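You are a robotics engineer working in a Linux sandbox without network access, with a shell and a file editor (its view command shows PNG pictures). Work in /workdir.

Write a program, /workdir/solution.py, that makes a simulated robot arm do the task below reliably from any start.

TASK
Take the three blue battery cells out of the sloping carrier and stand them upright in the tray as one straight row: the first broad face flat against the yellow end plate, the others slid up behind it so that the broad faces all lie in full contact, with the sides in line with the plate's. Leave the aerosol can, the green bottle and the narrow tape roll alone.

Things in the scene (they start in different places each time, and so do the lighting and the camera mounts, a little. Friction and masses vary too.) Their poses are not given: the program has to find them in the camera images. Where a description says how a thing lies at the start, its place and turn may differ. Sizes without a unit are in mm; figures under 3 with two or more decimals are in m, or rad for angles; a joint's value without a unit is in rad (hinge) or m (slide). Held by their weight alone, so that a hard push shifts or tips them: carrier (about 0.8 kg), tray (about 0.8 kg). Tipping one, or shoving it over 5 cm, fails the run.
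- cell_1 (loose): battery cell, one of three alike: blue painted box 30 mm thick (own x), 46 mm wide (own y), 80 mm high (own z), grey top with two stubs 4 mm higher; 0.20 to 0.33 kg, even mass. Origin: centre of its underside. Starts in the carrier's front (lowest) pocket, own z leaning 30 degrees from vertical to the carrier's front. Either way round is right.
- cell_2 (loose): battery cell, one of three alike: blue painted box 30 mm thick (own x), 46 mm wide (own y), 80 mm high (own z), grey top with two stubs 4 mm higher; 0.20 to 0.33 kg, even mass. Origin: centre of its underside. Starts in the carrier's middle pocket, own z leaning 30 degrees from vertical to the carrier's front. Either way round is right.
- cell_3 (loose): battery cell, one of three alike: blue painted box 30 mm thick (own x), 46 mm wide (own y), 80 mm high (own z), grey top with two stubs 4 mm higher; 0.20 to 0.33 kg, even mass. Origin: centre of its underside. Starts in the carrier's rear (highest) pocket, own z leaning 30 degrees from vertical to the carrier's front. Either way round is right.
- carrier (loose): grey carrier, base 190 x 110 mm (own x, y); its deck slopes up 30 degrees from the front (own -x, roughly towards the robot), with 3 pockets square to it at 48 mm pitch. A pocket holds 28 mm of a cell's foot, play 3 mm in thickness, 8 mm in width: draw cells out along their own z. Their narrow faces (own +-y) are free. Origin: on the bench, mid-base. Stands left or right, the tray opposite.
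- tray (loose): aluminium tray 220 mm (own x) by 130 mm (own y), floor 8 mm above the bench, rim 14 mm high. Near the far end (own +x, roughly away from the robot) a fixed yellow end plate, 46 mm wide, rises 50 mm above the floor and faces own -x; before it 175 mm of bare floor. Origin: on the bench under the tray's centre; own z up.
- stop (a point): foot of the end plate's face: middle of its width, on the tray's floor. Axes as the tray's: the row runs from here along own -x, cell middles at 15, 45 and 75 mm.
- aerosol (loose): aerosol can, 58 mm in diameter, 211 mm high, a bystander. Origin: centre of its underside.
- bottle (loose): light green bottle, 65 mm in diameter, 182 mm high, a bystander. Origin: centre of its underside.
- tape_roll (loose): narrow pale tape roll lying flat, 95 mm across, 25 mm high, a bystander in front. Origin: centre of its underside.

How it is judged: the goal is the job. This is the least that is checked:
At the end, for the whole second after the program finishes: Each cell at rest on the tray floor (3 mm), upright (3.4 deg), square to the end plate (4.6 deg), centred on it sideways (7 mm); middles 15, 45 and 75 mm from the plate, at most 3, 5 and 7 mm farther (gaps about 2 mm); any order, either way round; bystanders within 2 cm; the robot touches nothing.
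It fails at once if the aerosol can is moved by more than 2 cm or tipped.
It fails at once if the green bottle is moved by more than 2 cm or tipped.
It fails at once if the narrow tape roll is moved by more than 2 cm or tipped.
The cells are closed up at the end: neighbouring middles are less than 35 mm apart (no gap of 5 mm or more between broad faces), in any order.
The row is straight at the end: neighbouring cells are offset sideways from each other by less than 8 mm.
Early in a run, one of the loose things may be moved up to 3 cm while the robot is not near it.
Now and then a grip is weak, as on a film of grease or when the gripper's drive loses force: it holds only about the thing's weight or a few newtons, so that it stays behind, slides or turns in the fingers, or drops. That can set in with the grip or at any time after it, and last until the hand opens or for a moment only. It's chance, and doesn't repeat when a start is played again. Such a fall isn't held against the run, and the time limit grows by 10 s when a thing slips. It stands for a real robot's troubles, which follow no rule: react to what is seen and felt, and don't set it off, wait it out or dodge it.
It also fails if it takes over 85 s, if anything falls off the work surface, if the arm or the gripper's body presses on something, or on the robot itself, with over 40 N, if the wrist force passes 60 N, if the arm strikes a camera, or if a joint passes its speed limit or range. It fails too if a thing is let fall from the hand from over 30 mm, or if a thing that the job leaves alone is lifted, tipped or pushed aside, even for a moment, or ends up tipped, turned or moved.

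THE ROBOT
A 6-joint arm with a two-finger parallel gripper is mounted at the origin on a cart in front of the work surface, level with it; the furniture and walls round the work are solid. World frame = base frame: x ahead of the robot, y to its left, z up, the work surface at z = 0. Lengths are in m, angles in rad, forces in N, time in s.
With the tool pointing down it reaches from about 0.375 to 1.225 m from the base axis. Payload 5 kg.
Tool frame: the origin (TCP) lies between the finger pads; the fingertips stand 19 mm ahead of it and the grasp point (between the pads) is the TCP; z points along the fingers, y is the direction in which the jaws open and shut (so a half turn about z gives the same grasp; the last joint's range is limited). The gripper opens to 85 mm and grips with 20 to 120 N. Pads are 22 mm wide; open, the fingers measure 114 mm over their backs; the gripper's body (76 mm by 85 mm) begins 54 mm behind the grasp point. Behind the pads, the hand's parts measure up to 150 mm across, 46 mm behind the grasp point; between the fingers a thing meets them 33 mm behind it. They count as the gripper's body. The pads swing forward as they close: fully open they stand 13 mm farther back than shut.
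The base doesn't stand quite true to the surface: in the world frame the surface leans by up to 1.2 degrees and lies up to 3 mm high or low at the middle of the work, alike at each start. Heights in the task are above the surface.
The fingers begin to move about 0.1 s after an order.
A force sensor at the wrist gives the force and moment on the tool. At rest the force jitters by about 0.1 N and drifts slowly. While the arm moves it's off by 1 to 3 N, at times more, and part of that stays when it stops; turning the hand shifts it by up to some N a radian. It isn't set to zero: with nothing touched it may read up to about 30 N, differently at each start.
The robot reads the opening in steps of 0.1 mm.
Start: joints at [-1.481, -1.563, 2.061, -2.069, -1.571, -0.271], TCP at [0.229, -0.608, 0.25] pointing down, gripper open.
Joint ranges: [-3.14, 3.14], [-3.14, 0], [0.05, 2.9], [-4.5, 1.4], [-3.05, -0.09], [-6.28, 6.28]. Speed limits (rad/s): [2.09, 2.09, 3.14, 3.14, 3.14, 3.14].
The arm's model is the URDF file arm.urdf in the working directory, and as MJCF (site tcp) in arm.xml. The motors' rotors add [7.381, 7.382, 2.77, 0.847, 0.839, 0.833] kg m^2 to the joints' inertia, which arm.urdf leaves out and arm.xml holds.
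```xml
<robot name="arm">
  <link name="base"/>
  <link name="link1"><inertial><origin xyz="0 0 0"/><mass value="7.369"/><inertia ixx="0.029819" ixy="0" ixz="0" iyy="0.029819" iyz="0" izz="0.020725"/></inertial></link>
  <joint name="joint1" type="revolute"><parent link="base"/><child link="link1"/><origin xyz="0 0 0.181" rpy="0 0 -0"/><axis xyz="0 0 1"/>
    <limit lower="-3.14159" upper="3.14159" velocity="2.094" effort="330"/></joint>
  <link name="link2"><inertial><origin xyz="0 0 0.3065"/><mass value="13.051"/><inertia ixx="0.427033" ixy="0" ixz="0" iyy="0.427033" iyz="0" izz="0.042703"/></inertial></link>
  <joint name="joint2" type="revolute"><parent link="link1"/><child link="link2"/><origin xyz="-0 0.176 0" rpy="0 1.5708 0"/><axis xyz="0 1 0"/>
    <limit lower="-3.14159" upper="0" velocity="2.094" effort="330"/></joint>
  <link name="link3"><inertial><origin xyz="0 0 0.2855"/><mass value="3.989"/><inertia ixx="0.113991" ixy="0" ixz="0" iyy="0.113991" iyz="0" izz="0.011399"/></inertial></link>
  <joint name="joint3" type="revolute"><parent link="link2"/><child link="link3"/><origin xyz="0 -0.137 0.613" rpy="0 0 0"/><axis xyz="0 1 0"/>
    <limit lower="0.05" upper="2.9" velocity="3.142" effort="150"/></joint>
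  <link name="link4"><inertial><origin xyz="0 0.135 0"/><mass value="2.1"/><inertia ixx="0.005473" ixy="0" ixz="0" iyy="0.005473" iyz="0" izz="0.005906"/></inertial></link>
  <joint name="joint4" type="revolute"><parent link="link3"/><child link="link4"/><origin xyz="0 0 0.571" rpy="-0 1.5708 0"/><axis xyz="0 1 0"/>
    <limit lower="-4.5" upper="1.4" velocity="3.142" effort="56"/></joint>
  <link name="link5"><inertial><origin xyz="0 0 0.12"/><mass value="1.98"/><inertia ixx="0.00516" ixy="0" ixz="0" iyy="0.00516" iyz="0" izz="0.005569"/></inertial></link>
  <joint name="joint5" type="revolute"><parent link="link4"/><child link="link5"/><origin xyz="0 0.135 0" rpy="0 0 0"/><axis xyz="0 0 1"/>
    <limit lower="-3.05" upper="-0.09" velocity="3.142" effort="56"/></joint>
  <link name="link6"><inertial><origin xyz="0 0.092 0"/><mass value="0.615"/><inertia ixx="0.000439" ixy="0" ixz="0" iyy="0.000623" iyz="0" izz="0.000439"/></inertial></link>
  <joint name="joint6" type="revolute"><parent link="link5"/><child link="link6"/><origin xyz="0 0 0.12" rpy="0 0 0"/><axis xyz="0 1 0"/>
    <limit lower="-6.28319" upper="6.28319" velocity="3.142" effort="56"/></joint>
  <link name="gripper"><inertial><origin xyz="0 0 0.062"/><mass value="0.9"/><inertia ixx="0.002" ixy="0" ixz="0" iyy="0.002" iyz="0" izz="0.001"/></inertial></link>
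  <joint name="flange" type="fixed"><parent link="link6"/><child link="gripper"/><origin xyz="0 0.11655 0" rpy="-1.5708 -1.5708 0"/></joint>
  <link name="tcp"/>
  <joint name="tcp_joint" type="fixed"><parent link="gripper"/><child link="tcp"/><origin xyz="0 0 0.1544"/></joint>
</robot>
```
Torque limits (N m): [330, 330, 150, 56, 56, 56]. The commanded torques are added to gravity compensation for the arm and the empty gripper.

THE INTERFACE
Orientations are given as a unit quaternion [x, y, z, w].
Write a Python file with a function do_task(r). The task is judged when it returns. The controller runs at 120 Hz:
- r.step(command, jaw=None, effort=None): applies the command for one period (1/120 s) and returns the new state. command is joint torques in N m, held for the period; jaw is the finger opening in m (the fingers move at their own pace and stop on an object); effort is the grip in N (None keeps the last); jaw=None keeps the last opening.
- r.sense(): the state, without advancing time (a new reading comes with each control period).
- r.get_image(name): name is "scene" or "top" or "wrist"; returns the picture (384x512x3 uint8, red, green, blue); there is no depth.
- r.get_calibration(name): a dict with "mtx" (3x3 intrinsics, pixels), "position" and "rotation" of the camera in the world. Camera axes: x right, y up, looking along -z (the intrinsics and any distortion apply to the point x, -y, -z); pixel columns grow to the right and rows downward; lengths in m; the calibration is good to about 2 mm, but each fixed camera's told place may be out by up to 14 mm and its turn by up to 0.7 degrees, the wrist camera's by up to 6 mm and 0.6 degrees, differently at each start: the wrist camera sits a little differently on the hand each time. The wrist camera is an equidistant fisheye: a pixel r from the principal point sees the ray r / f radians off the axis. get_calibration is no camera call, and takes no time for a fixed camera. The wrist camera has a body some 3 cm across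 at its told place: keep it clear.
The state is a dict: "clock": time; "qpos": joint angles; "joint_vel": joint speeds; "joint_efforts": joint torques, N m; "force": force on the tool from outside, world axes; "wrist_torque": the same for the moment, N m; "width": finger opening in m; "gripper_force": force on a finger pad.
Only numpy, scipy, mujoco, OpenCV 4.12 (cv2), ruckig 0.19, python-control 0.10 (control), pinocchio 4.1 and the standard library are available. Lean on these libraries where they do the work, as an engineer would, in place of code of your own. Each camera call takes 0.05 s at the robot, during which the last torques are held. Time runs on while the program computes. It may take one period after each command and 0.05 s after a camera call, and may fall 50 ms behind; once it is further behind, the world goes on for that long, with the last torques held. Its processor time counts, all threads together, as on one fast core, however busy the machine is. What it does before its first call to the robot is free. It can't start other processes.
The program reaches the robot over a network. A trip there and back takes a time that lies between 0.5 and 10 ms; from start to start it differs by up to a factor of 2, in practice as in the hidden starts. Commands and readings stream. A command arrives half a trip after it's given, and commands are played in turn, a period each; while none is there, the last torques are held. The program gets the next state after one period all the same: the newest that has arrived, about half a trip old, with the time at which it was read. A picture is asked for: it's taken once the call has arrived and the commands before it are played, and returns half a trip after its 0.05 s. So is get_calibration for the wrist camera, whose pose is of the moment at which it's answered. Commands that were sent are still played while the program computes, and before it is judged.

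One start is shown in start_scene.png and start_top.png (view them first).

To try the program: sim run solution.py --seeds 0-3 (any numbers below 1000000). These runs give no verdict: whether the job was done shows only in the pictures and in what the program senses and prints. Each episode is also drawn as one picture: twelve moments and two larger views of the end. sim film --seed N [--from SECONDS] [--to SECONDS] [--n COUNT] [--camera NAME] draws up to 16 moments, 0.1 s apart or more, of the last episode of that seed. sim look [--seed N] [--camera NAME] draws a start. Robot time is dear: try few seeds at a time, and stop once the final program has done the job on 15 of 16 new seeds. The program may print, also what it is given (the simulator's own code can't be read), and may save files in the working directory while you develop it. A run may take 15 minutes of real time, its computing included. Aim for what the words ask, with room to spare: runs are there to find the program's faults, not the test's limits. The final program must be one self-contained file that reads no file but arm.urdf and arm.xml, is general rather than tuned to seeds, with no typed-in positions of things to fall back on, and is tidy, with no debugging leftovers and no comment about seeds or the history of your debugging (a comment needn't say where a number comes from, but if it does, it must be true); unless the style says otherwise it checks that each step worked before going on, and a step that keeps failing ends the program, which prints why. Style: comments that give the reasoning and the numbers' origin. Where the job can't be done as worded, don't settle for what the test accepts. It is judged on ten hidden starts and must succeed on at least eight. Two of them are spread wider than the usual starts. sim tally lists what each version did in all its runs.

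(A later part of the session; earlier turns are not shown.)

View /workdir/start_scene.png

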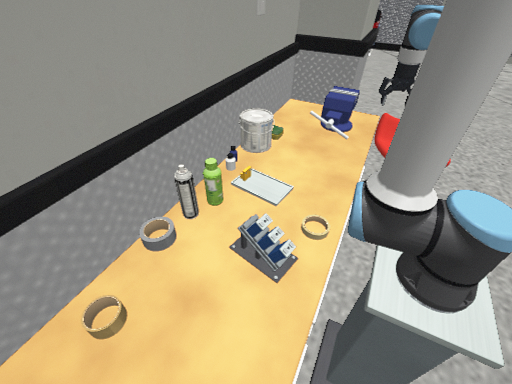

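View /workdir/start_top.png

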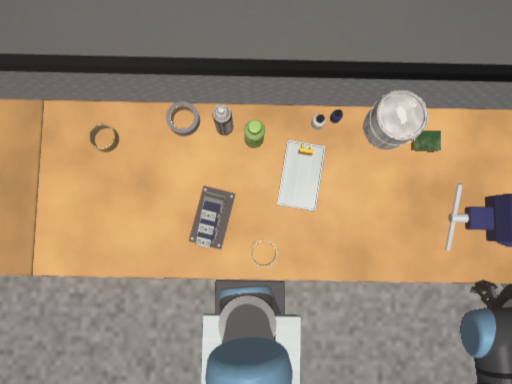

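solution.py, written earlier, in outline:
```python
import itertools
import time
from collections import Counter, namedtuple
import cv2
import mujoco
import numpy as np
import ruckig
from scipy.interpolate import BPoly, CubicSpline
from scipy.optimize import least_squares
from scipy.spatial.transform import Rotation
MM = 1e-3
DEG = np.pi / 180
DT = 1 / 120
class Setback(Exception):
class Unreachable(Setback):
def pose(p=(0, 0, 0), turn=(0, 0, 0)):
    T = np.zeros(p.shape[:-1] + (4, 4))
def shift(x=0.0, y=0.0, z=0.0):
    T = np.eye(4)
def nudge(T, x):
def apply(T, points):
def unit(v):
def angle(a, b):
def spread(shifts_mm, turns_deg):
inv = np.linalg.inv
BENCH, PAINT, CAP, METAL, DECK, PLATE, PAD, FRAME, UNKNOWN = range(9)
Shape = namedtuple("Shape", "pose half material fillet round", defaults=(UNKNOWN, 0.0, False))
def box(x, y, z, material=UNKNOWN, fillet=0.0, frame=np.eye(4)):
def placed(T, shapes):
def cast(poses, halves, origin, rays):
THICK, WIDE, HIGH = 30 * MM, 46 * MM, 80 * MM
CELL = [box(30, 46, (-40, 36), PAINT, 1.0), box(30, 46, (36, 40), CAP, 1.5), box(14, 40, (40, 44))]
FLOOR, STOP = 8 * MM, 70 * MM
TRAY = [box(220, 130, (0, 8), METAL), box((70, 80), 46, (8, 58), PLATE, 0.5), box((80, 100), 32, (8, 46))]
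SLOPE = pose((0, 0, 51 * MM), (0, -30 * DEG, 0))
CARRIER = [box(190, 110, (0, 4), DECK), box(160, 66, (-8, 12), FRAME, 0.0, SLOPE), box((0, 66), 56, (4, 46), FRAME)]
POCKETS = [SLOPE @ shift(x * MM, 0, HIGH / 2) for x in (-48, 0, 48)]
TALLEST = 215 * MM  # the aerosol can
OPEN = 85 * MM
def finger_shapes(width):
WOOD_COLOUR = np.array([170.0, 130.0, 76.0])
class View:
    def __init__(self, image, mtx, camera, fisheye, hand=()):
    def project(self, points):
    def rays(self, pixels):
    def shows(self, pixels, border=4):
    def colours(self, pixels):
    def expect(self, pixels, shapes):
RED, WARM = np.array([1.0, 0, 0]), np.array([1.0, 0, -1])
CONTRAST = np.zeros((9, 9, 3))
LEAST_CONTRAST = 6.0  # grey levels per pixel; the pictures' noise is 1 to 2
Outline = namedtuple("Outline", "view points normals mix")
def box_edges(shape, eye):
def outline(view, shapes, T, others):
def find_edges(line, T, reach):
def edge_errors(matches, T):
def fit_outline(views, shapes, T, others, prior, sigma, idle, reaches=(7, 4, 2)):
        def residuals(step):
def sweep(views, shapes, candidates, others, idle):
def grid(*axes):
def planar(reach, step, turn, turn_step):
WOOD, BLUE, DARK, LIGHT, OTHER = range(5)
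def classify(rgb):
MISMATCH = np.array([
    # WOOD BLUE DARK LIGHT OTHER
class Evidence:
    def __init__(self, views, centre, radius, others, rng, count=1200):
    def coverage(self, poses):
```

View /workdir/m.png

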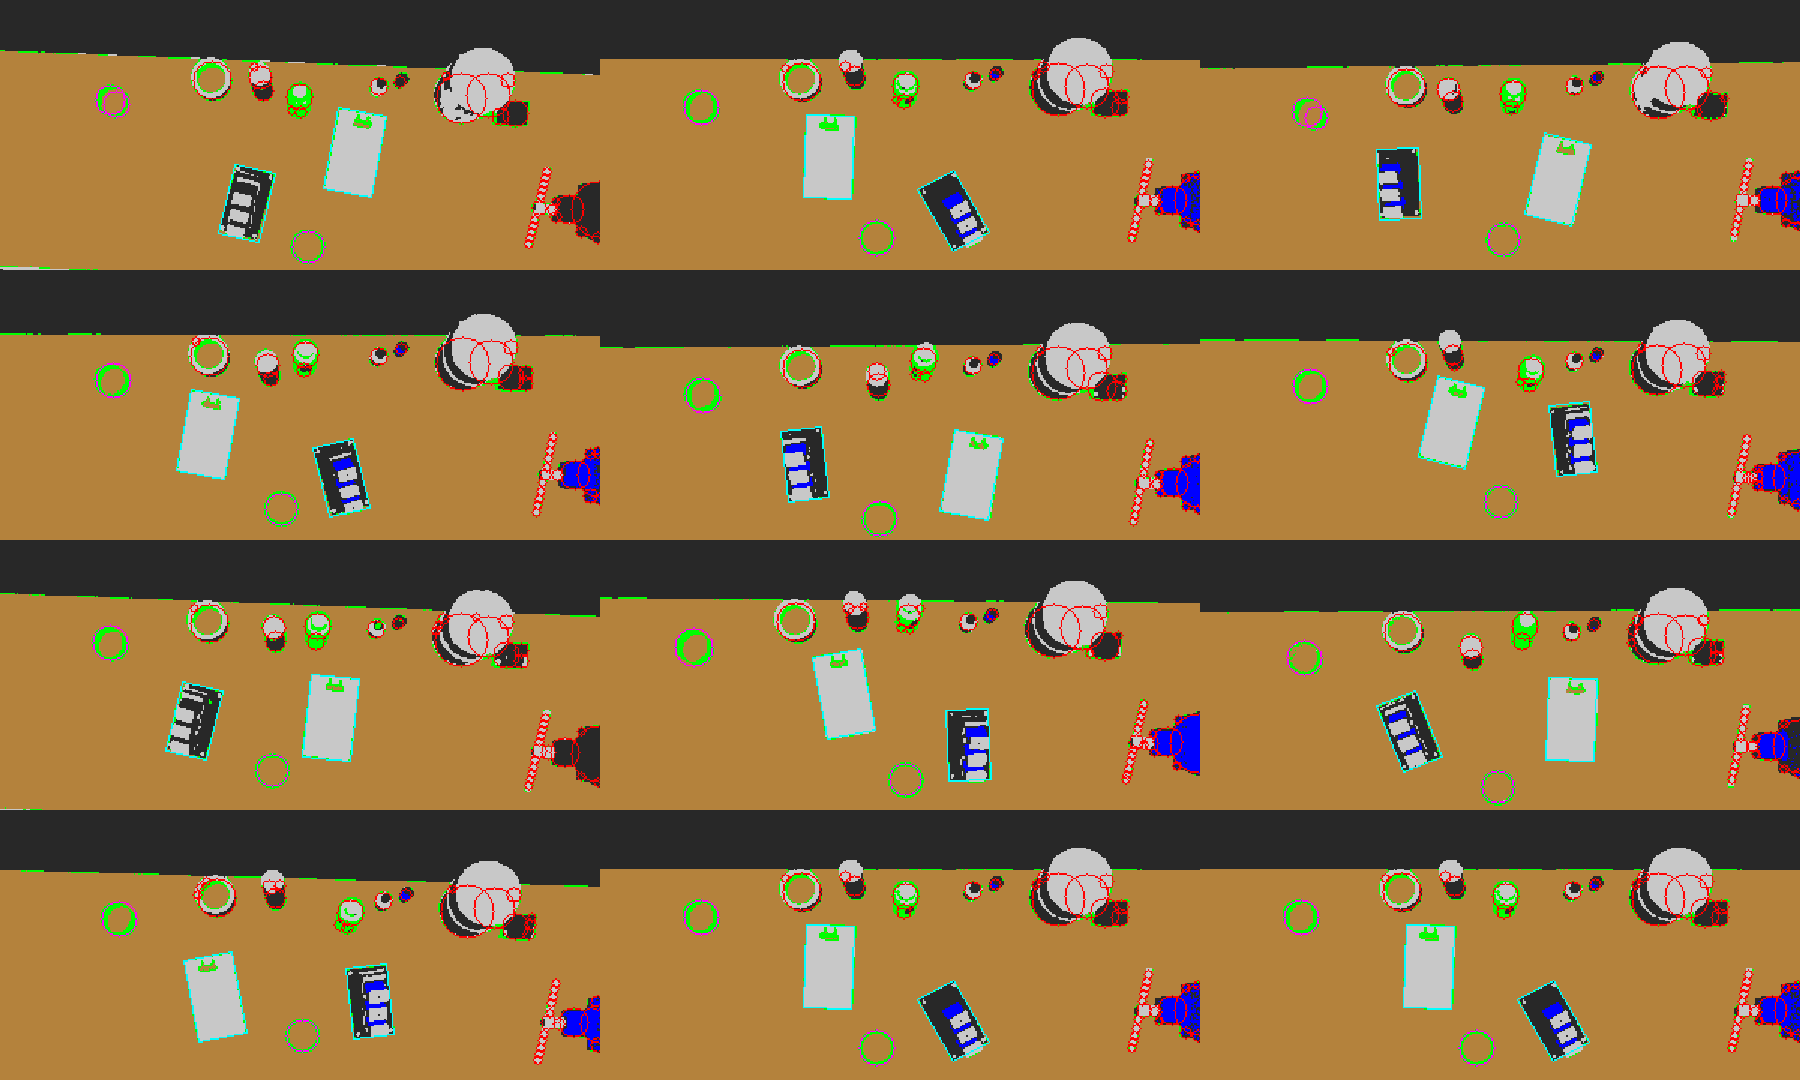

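```bash
cd /workdir; cat > harness.py <<'E'

# ======== development harness
import pickle, traceback, os
np.set_printoptions(precision=1, suppress=True, linewidth=200)
LOG=dict(steps=[],views=[],fits=[])
def fmt(T):
    return 'None' if T is None else f"{T[:3,3]*1e3}{Rotation.from_matrix(T[:3,:3]).as_rotvec()/DEG}"
JOB=[]
def say(*a): print(f"{JOB[0].arm.state['clock']:6.2f}",*a)
_init=Job.__init__
def init(self,r): JOB[:]=[self]; _init(self,r)
Job.__init__=init
_send=Arm.send
def send(self,t):
    _send(self,t); s=self.state
    LOG['steps'].append(np.r_[s['clock'],self.q-s['qpos'],s['force'],s['width'],s['gripper_force'],s['qpos'],s['wrist_torque'],t])
Arm.send=send
_look=Job.look
def look(self):
    v=_look(self); LOG['views'].append(dict(t=self.arm.state['clock'],im=self.last_im,cam=v.camera,hand=[tuple(s) for s in v.hand],mtx=self.mtx,mount=self.mount,before=snap(self))); v.n=len(LOG['views'])-1; return v
Job.look=look
def snap(j): return dict(tray=j.tray,carrier=j.carrier,cells=list(j.cells),holding=j.holding,held=None if j.holding is None else j.grasp.held,obst=[tuple(s) for s in j.obstacles],bench=j.bench,q=j.arm.q,pressed=set(j.pressed))
_pic=Arm.picture
def pic(self,c):
    im,T=_pic(self,c); JOB[0].last_im=im
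    if c=='top' or not LOG['views']: LOG.setdefault('first',[]).append((im,T))
    return im,T
Arm.picture=pic
_fo=fit_outline; SH=[0]
def fit_outline(*a,**k):
    T,s=_fo(*a,**k); SH[0]=s; return T,s
_ver=Evidence.verdict; VD=[0]
def ver(self,T): VD[0]=_ver(self,T); return VD[0]
Evidence.verdict=ver
_refit=Job.refit
def refit(self,name,views,first=False):
    old=getattr(self,name); ok=_refit(self,name,views,first); LOG['views'][views[-1].n]['after']=snap(self)
    say(' refit',name,[v.n for v in views],ok,f'{SH[0]:.2f}',fmt(getattr(self,name) if first else inv(old)@getattr(self,name))); return ok
Job.refit=refit
_fc=Job.fit_cell
def fc(self,i,views,guess,sigma):
    VD[0]=(0,0); T=_fc(self,i,views,guess,sigma); LOG['views'][views[-1].n].setdefault('cell',[]).append((i,guess,sigma,T))
    say(' cell',i,'held' if self.holding==i else '',[v.n for v in views],f'{SH[0]:.2f} {VD[0][0]*1e6:.0f} {VD[0][1]:.2f}','FAIL' if T is None else fmt(inv(guess)@T), '' if T is None or self.holding==i else ('tray:'+fmt(inv(self.tray)@T) if not self.in_pocket(T) else '')); return T
Job.fit_cell=fc
_run=Job.run
def run(self,path,speed,accel,touch=None):
    f=self.arm.force.copy(); h=_run(self,path,speed,accel,touch)
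    if touch is not None and speed<.1: say(' touch',h,self.arm.force-f,fmt(inv(self.tray)@self.arm.tool(self.arm.state['qpos'])@self.grasp.held))
    return h
Job.run=run
for nm in ('pick','put_down','slide_up','survey','inspect','locate'):
    def wrap(f,nm=nm):
        def g(self,*a): say(nm,*a[:1]); return f(self,*a)
        return g
    setattr(Job,nm,wrap(getattr(Job,nm)))
_close=Job.close
def close(self,i,g): _close(self,i,g); say(' closed',round(self.arm.width*1e3,1),round(self.arm.state['gripper_force']),fmt(g.held@DOWN))
Job.close=close
_do=do_task
def do_task(r):
    try: _do(r)
    except Exception: print(traceback.format_exc())
    finally:
        j=JOB[0]; LOG['end']=snap(j); LOG['steps']=np.array(LOG['steps'])
        fn=f"data/run_{int(LOG['first'][0][0].sum())%100000}.pkl"; print(fn); pickle.dump(LOG,open(fn,'wb'))
E
cat solution.py harness.py > dev.py; sim run dev.py --seeds 2
```

```text
seed 2: stopped at 85.00 s: out of time (85.0 s, 1.5 s of it while the program computed)
  peaks (forces smoothed over 0.04 s; joint_speed as a share of its limit): {'wrist_N': 12.95, 'joint_speed': 0.75}
  printed:
      3.12  refit tray [0] True 0.99 [ 553.4 -155.6    1.4][  0.4  -0.2 -12.9]
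      3.17  refit tray [0] True 0.99 [0.  0.1 0.1][-0.  -0.   0.1]
      4.68  refit carrier [1] True 1.00 [535.1 268.7  -1.9][ 0.1 -0.4  2.6]
      4.72  refit carrier [1] True 1.00 [-0.  -0.  -0.1][ 0. -0.  0.]
      4.72 pick 0
      6.21  refit carrier [2] True 1.00 [ 1.2 -0.2 -0.3][-0.  -0.1  0.1]
      6.24  cell 0  [2] 1.00 987 0.01 [ 1.4  0.2 -1.3][-1.3 -2.  -0.7] 
      7.35  closed 45.2 82 [ 0.  0. 18.][-0.  0. -0.]
      8.07  cell 0 held [3] 0.95 1761 0.01 [-0.9  0.1  1.7][-0.  1.  0.] 
      8.60 put_down
      8.93  cell 0 held [4] 0.70 1774 0.00 [-0.4  0.1  1.1][ 0.2 -0.  -0. ] 
     10.90  cell 0 held [5] 0.93 1823 0.01 [ 0.6  0.2 -1.3][0.3 0.4 0.1] 
     10.95  refit tray [5] True 0.69 [-0.8 -0.3  0.4][ 0.   0.  -0.1]
     12.67  touch True [-0.5 -0.3  2.9] [44.3 -0.5 43.8][-0.1 -0.2  0. ]
     13.13  cell 0  [6] 0.65 1717 0.02 [-2.7  0.3 -2. ][-0.2 -1.4  1. ] tray:[41.6 -0.1 46. ][-0.2 -1.4  1. ]
     13.13 slide_up 0
     13.71  closed 45.1 83 [ 0. -0. 20.][ 0.2 -1.4  0. ]
     14.95  touch True [-0.8  0.2  2.2] [56.1 -0.  46.6][-0.  -1.3 -0. ]
     16.58  refit tray [7] True 0.89 [ 1.1  0.2 -1. ][-0.   0.1  0.1]
     16.62  cell 0  [7] 1.00 1590 0.01 [-0.6 -0.3 -0.9][-0.1  0.   0.2] tray:[55.6 -0.3 45.7][-0.1 -1.3  0.2]
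     16.62 pick 1
     18.19  refit carrier [8] True 1.00 [ 0.2 -0.1 -0. ][-0.  -0.1 -0.2]
     18.23  cell 1  [8] 1.00 931 0.01 [ 1.5  0.3 -0.7][-1.3 -1.8 -0.4] 
     19.29  closed 45.2 82 [-0. -0. 18.][-0.  0.  0.]
     19.89  cell 1 held [9] 0.97 1910 0.01 [-1.   0.1  0. ][0.  2.3 0. ] 
     20.43 put_down
     20.75  cell 1 held [10] 1.00 1848 0.01 [ 0.3  0.2 -0.4][0. 0. 0.] 
     22.71  cell 1 held [11] 0.83 1650 0.03 [-0.2  0.1  2.3][ 0.3 -1.2 -0. ] 
     22.76  refit tray [11] True 0.83 [-0.8 -0.   0.3][-0.   0.   0.1]
     24.27  touch True [-0.   0.5  3.2] [14.3 -0.5 44.6][-0.1 -0.2  0. ]
     24.74  cell 1  [12] 0.91 1624 0.04 [-2.6  0.3 -2.6][-0.1 -1.3  0.4] tray:[11.7 -0.2 45.4][-0.1 -1.3  0.4]
     24.74 slide_up 1
     25.31  closed 45.1 83 [-0.   0.  20.6][ 0.2 -1.3  0. ]
     26.60  touch True [-2.1  0.5  3.3] [26.4 -0.1 46.1][-0.  -1.3 -0. ]
     28.23  refit tray [13] True 0.90 [ 1.2 -0.  -0.6][-0.   0.1  0. ]
     28.26  cell 1  [13] 1.00 1543 0.04 [-1.  -0.  -0.6][-0.  -0.2  0.3] tray:[25.4 -0.2 45.6][-0.1 -1.4  0.2]
     28.26 pick 2
     29.79  refit carrier [14] True 0.94 [-0.2 -0.1  0. ][-0.  -0.1 -0.1]
     29.82  cell 2  [14] 1.00 852 0.04 [ 1.6 -0.9 -0.3][-0.7 -1.5 -0.3] 
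     30.87  closed 45.2 82 [ 0.  0. 18.][ 0.  0. -0.]
     31.48  cell 2 held [15] 1.00 1761 0.01 [-0.3  0.1  0.2][ 0.   1.2 -0. ] 
     32.01 put_down
     32.33  cell 2 held [16] 1.00 1761 0.03 [-0.1  0.  -0.7][ 0.   0.8 -0. ] 
     34.27  cell 2 held [17] 0.94 1947 0.01 [0.1 0.1 1.6][ 0.2 -1.1  0. ] 
     34.33  refit tray [17] True 0.84 [-0.6 -0.2  0.3][-0.  0. -0.]
     35.73  touch True [0.2 0.3 3.3] [-15.6  -0.5  43.7][-0.1 -0.2  0. ]
     36.19  cell 2  [18] 0.68 1416 0.02 [-3.6 -0.  -2.1][-0.1 -1.3 -1.2] tray:[-19.3  -0.6  45.9][-0.1 -1.3 -1.2]
     36.19 slide_up 2
     36.76  closed 45.1 82 [ 0.  -0.  20.1][ 0.1 -1.3  0. ]
     38.00  touch True [-3.1  0.8  6.1] [-4.6 -0.1 46.7][-0.  -1.2 -0. ]
     39.62  refit tray [19] True 0.84 [0.4 0.1 0.1][0.  0.  0.1]
     39.65  cell 2  [19] 1.00 1706 0.03 [-0.3 -0.1 -0.6][-0.1 -0.3  0.8] tray:[-4.9 -0.3 46. ][-0.1 -1.5  0.7]
     39.65 inspect
     40.86  refit tray [20] True 0.79 [ 0.1  1.2 -0.4][-0.  -0.  -0.2]
     40.86  refit carrier [20] False 0.00 [ 0. -0. -0.][ 0. -0.  0.]
     40.89  cell 1  [20] 1.00 696 0.03 [ 2.9 -1.6 -0. ][-0.1 -0.   0.1] tray:[28.3 -1.7 45.6][-0.2 -1.5  0.4]
     40.92  cell 2  [20] 0.99 1659 0.03 [-0.3 -1.2 -0.3][-0.1 -0.1  1.1] tray:[-5.2 -1.5 45.8][-0.2 -1.6  1.9]
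    At 40.9 s: the row is not right at the last look.
     40.92 slide_up 1
     42.06  refit tray [21] True 0.76 [ 0.5 -1.1 -0.1][-0.   0.   0.1]
     42.08  cell 1  [21] 0.00 0 0.00 FAIL 
    At 42.1 s: a cell is not where it was expected.
     42.08 survey
     43.04  refit tray [22] True 0.91 [-0.1 -0.  -0.1][-0.  -0.   0.1]
     43.08  refit carrier [22] True 1.00 [-0.8  3.5  0.3][-0.  -0.   0.2]
     43.11  cell 0  [22] 0.64 603 0.98 FAIL 
     43.91  refit tray [23] True 0.74 [0.1 0.  0.2][0. 0. 0.]
     43.96  refit carrier [23] True 1.00 [ 0.2 -0.4  0.2][ 0.  -0.  -0.1]
     45.44  refit tray [24] False 0.54 [-0. -0.  0.][-0.  0.  0.]
     45.50  refit carrier [24] True 1.00 [-0.4 -2.8 -0.2][ 0.  -0.  -0.2]
     45.53  cell 2  [24] 0.48 0 0.00 FAIL 
     48.57 locate 0
     49.06  cell 0  [24, 25, 26] 0.51 0 0.00 FAIL 
     49.19  refit tray [24, 25, 26] False 0.48 [-0. -0.  0.][-0.  0.  0.]
     49.33  refit carrier [24, 25, 26] True 0.93 [0.  0.2 2.4][-0.1  0.1  0. ]
     52.07 locate 0
     52.51  cell 0  [24, 27, 28] 0.52 0 0.00 FAIL 
     52.67  refit tray [24, 27, 28] False 0.48 [-0. -0.  0.][-0.  0.  0.]
     52.81  refit carrier [24, 27, 28] True 0.95 [-0.1 -0.1  0.3][-0.  0.  0.]
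     54.10  refit tray [29] True 0.77 [-1.   1.6  0.5][-0.1 -0.  -0.3]
     54.14  refit carrier [29] True 0.97 [-0.1  1.2  0.1][-0.1 -0.   0.1]
     56.92 locate 0
     57.49  cell 0  [29, 30, 31] 0.43 0 0.00 FAIL 
     57.67  refit tray [29, 30, 31] True 0.58 [ 0.6 -1.6 -1.2][-0.1 -0.2  0.4]
     57.75  refit carrier [29, 30, 31] True 0.96 [-0.2 -0.2  0.2][-0.   0.1  0. ]
     60.48 locate 0
     61.07  cell 0  [29, 32, 33] 0.41 0 0.00 FAIL 
     61.20  refit tray [29, 32, 33] True 0.61 [ 0.1  0.  -0.7][-0.1 -0.3  0. ]
     61.33  refit carrier [29, 32, 33] True 0.96 [-0.  -0.   0.1][-0.   0.1  0. ]
    At 61.3 s: a cell cannot be found.
     61.33 survey
     62.50  refit tray [34] True 0.67 [ 0.1 -0.1  0.4][ 0.   0.  -0.1]
     62.53  refit carrier [34] True 1.00 [ 0.1 -1.2 -0.3][0.  0.  0.4]
     63.12  refit tray [35] True 0.72 [0.1 0.  0.4][0. 0. 0.]
     63.15  refit carrier [35] True 1.00 [ 0.2  0.5 -0.3][ 0.   0.  -0.2]
     64.63  refit tray [36] False 0.53 [ 0. -0. -0.][ 0. -0. -0.]
     64.67  refit carrier [36] True 1.00 [ 0.1 -0.4 -0.9][ 0.   0.  -0.4]
     67.64 locate 0
     68.16  cell 0  [36, 37, 38] 0.29 0 0.00 FAIL 
     68.28  refit tray [36, 37, 38] False 0.50 [ 0. -0. -0.][ 0. -0. -0.]
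     68.38  refit carrier [36, 37, 38] True 0.93 [-0.2  0.1  0.9][-0. -0.  0.]
     71.12 locate 0
     71.60  cell 0  [36, 39, 40] 0.48 0 0.00 FAIL 
     71.72  refit tray [36, 39, 40] False 0.50 [ 0. -0. -0.][ 0. -0. -0.]
     71.86  refit carrier [36, 39, 40] True 0.95 [-0.  -0.   0.1][ 0. -0.  0.]
     73.16  refit tray [41] True 0.85 [-0.7  1.5  0.4][-0.1 -0.  -0.2]
     73.20  refit carrier [41] True 0.97 [-0.1  1.1  0. ][-0.1 -0.   0.2]
     75.96 locate 0
     76.48  cell 0  [41, 42, 43] 0.55 0 0.00 FAIL 
     76.62  refit tray [41, 42, 43] True 0.61 [ 0.6 -1.4 -1.3][-0.1 -0.2  0.3]
     76.74  refit carrier [41, 42, 43] True 0.96 [-0.1 -0.2  0.4][-0.   0.1 -0. ]
     79.51 locate 0
     80.02  cell 0  [41, 44, 45] 0.27 0 0.00 FAIL 
     80.20  refit tray [41, 44, 45] True 0.62 [-0.   0.1 -0.5][-0.  -0.2 -0. ]
     80.28  refit carrier [41, 44, 45] True 0.96 [-0.  -0.   0.1][-0.  0.  0.]
    At 80.3 s: a cell cannot be found.
     80.28 survey
     81.42  refit tray [46] True 0.67 [ 0.  -0.2  0.6][ 0.   0.  -0.1]
     81.46  refit carrier [46] True 1.00 [ 0.1 -1.2 -0.3][0.  0.  0.4]
     82.04  refit tray [47] True 0.70 [0.  0.1 0.5][0. 0. 0.]
     82.08  refit carrier [47] True 1.00 [ 0.2  0.7 -0.4][ 0.   0.  -0.1]
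     83.56  refit tray [48] False 0.53 [ 0. -0.  0.][-0.  0.  0.]
     83.60  refit carrier [48] True 1.00 [ 0.1 -0.4 -0.9][-0.   0.  -0.4]
    data/run_76165.pkl
seed 2 drawn, picture: /workdir/pics/film_5_2.png
1 run
```

```bash
cd /workdir; cat > show.py <<'E'
import sys,pickle
from solution import *
np.set_printoptions(precision=2,suppress=True,linewidth=200)
def getview(d):
    return View(d['im'],d['mtx'],d['cam'],True,[Shape(*s) for s in d['hand']])
def draw(view,shapes,sc=3,crop=(20,350,120,430),raw=None):
    im=cv2.resize(view.rgb.clip(0,255).astype(np.uint8)[...,::-1],None,fx=sc,fy=sc,interpolation=cv2.INTER_CUBIC)
    for s in shapes:
        if s.material in (UNKNOWN,FRAME): continue
        for k,a,b in itertools.product(range(3),(-1,1),(-1,1)):
            p=np.zeros((9,3));p[:,k]=np.linspace(-1,1,9);p[:,(k+1)%3]=a;p[:,(k+2)%3]=b
            cv2.polylines(im,[np.int32(((view.project(apply(s.pose,p*s.half))+.5)*sc-.5)*8)],False,[(0,0,0),(255,255,0),(255,0,255),(0,0,255),(0,255,0),(0,0,255),(0,255,255)][s.material],1,cv2.LINE_AA,3)
    c=[int(x*sc) for x in crop]; return im[c[0]:c[1],c[2]:c[3]]
if __name__=='__main__':
    L=pickle.load(open(f'data/run_{sys.argv[1]}.pkl','rb')); ims=[]; mode=sys.argv[2]
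    for n in map(int,sys.argv[3:]):
        d=L['views'][n]; v=getview(d); st=d.get('after',d['before'])
        sh=placed(st['tray'],TRAY)+placed(st['carrier'],CARRIER)+v.hand
        for i,g,s,T in d.get('cell',[]): sh+=placed(g if T is None else T,CELL)
        ims.append(draw(v,sh if 'o' in mode else [],*((1.25,(0,384,0,512)) if 'f' in mode else (2,))).copy()); cv2.putText(ims[-1],str(n),(5,20),0,.7,(255,255,255),2)
    while len(ims)%3: ims.append(ims[0]*0)
    cv2.imwrite('m.png',np.vstack([np.hstack(ims[i:i+3]) for i in range(0,len(ims),3)]))
E
python show.py 76165 o 2 4 5 6 7 18 19 20 22
```

View /workdir/m.png

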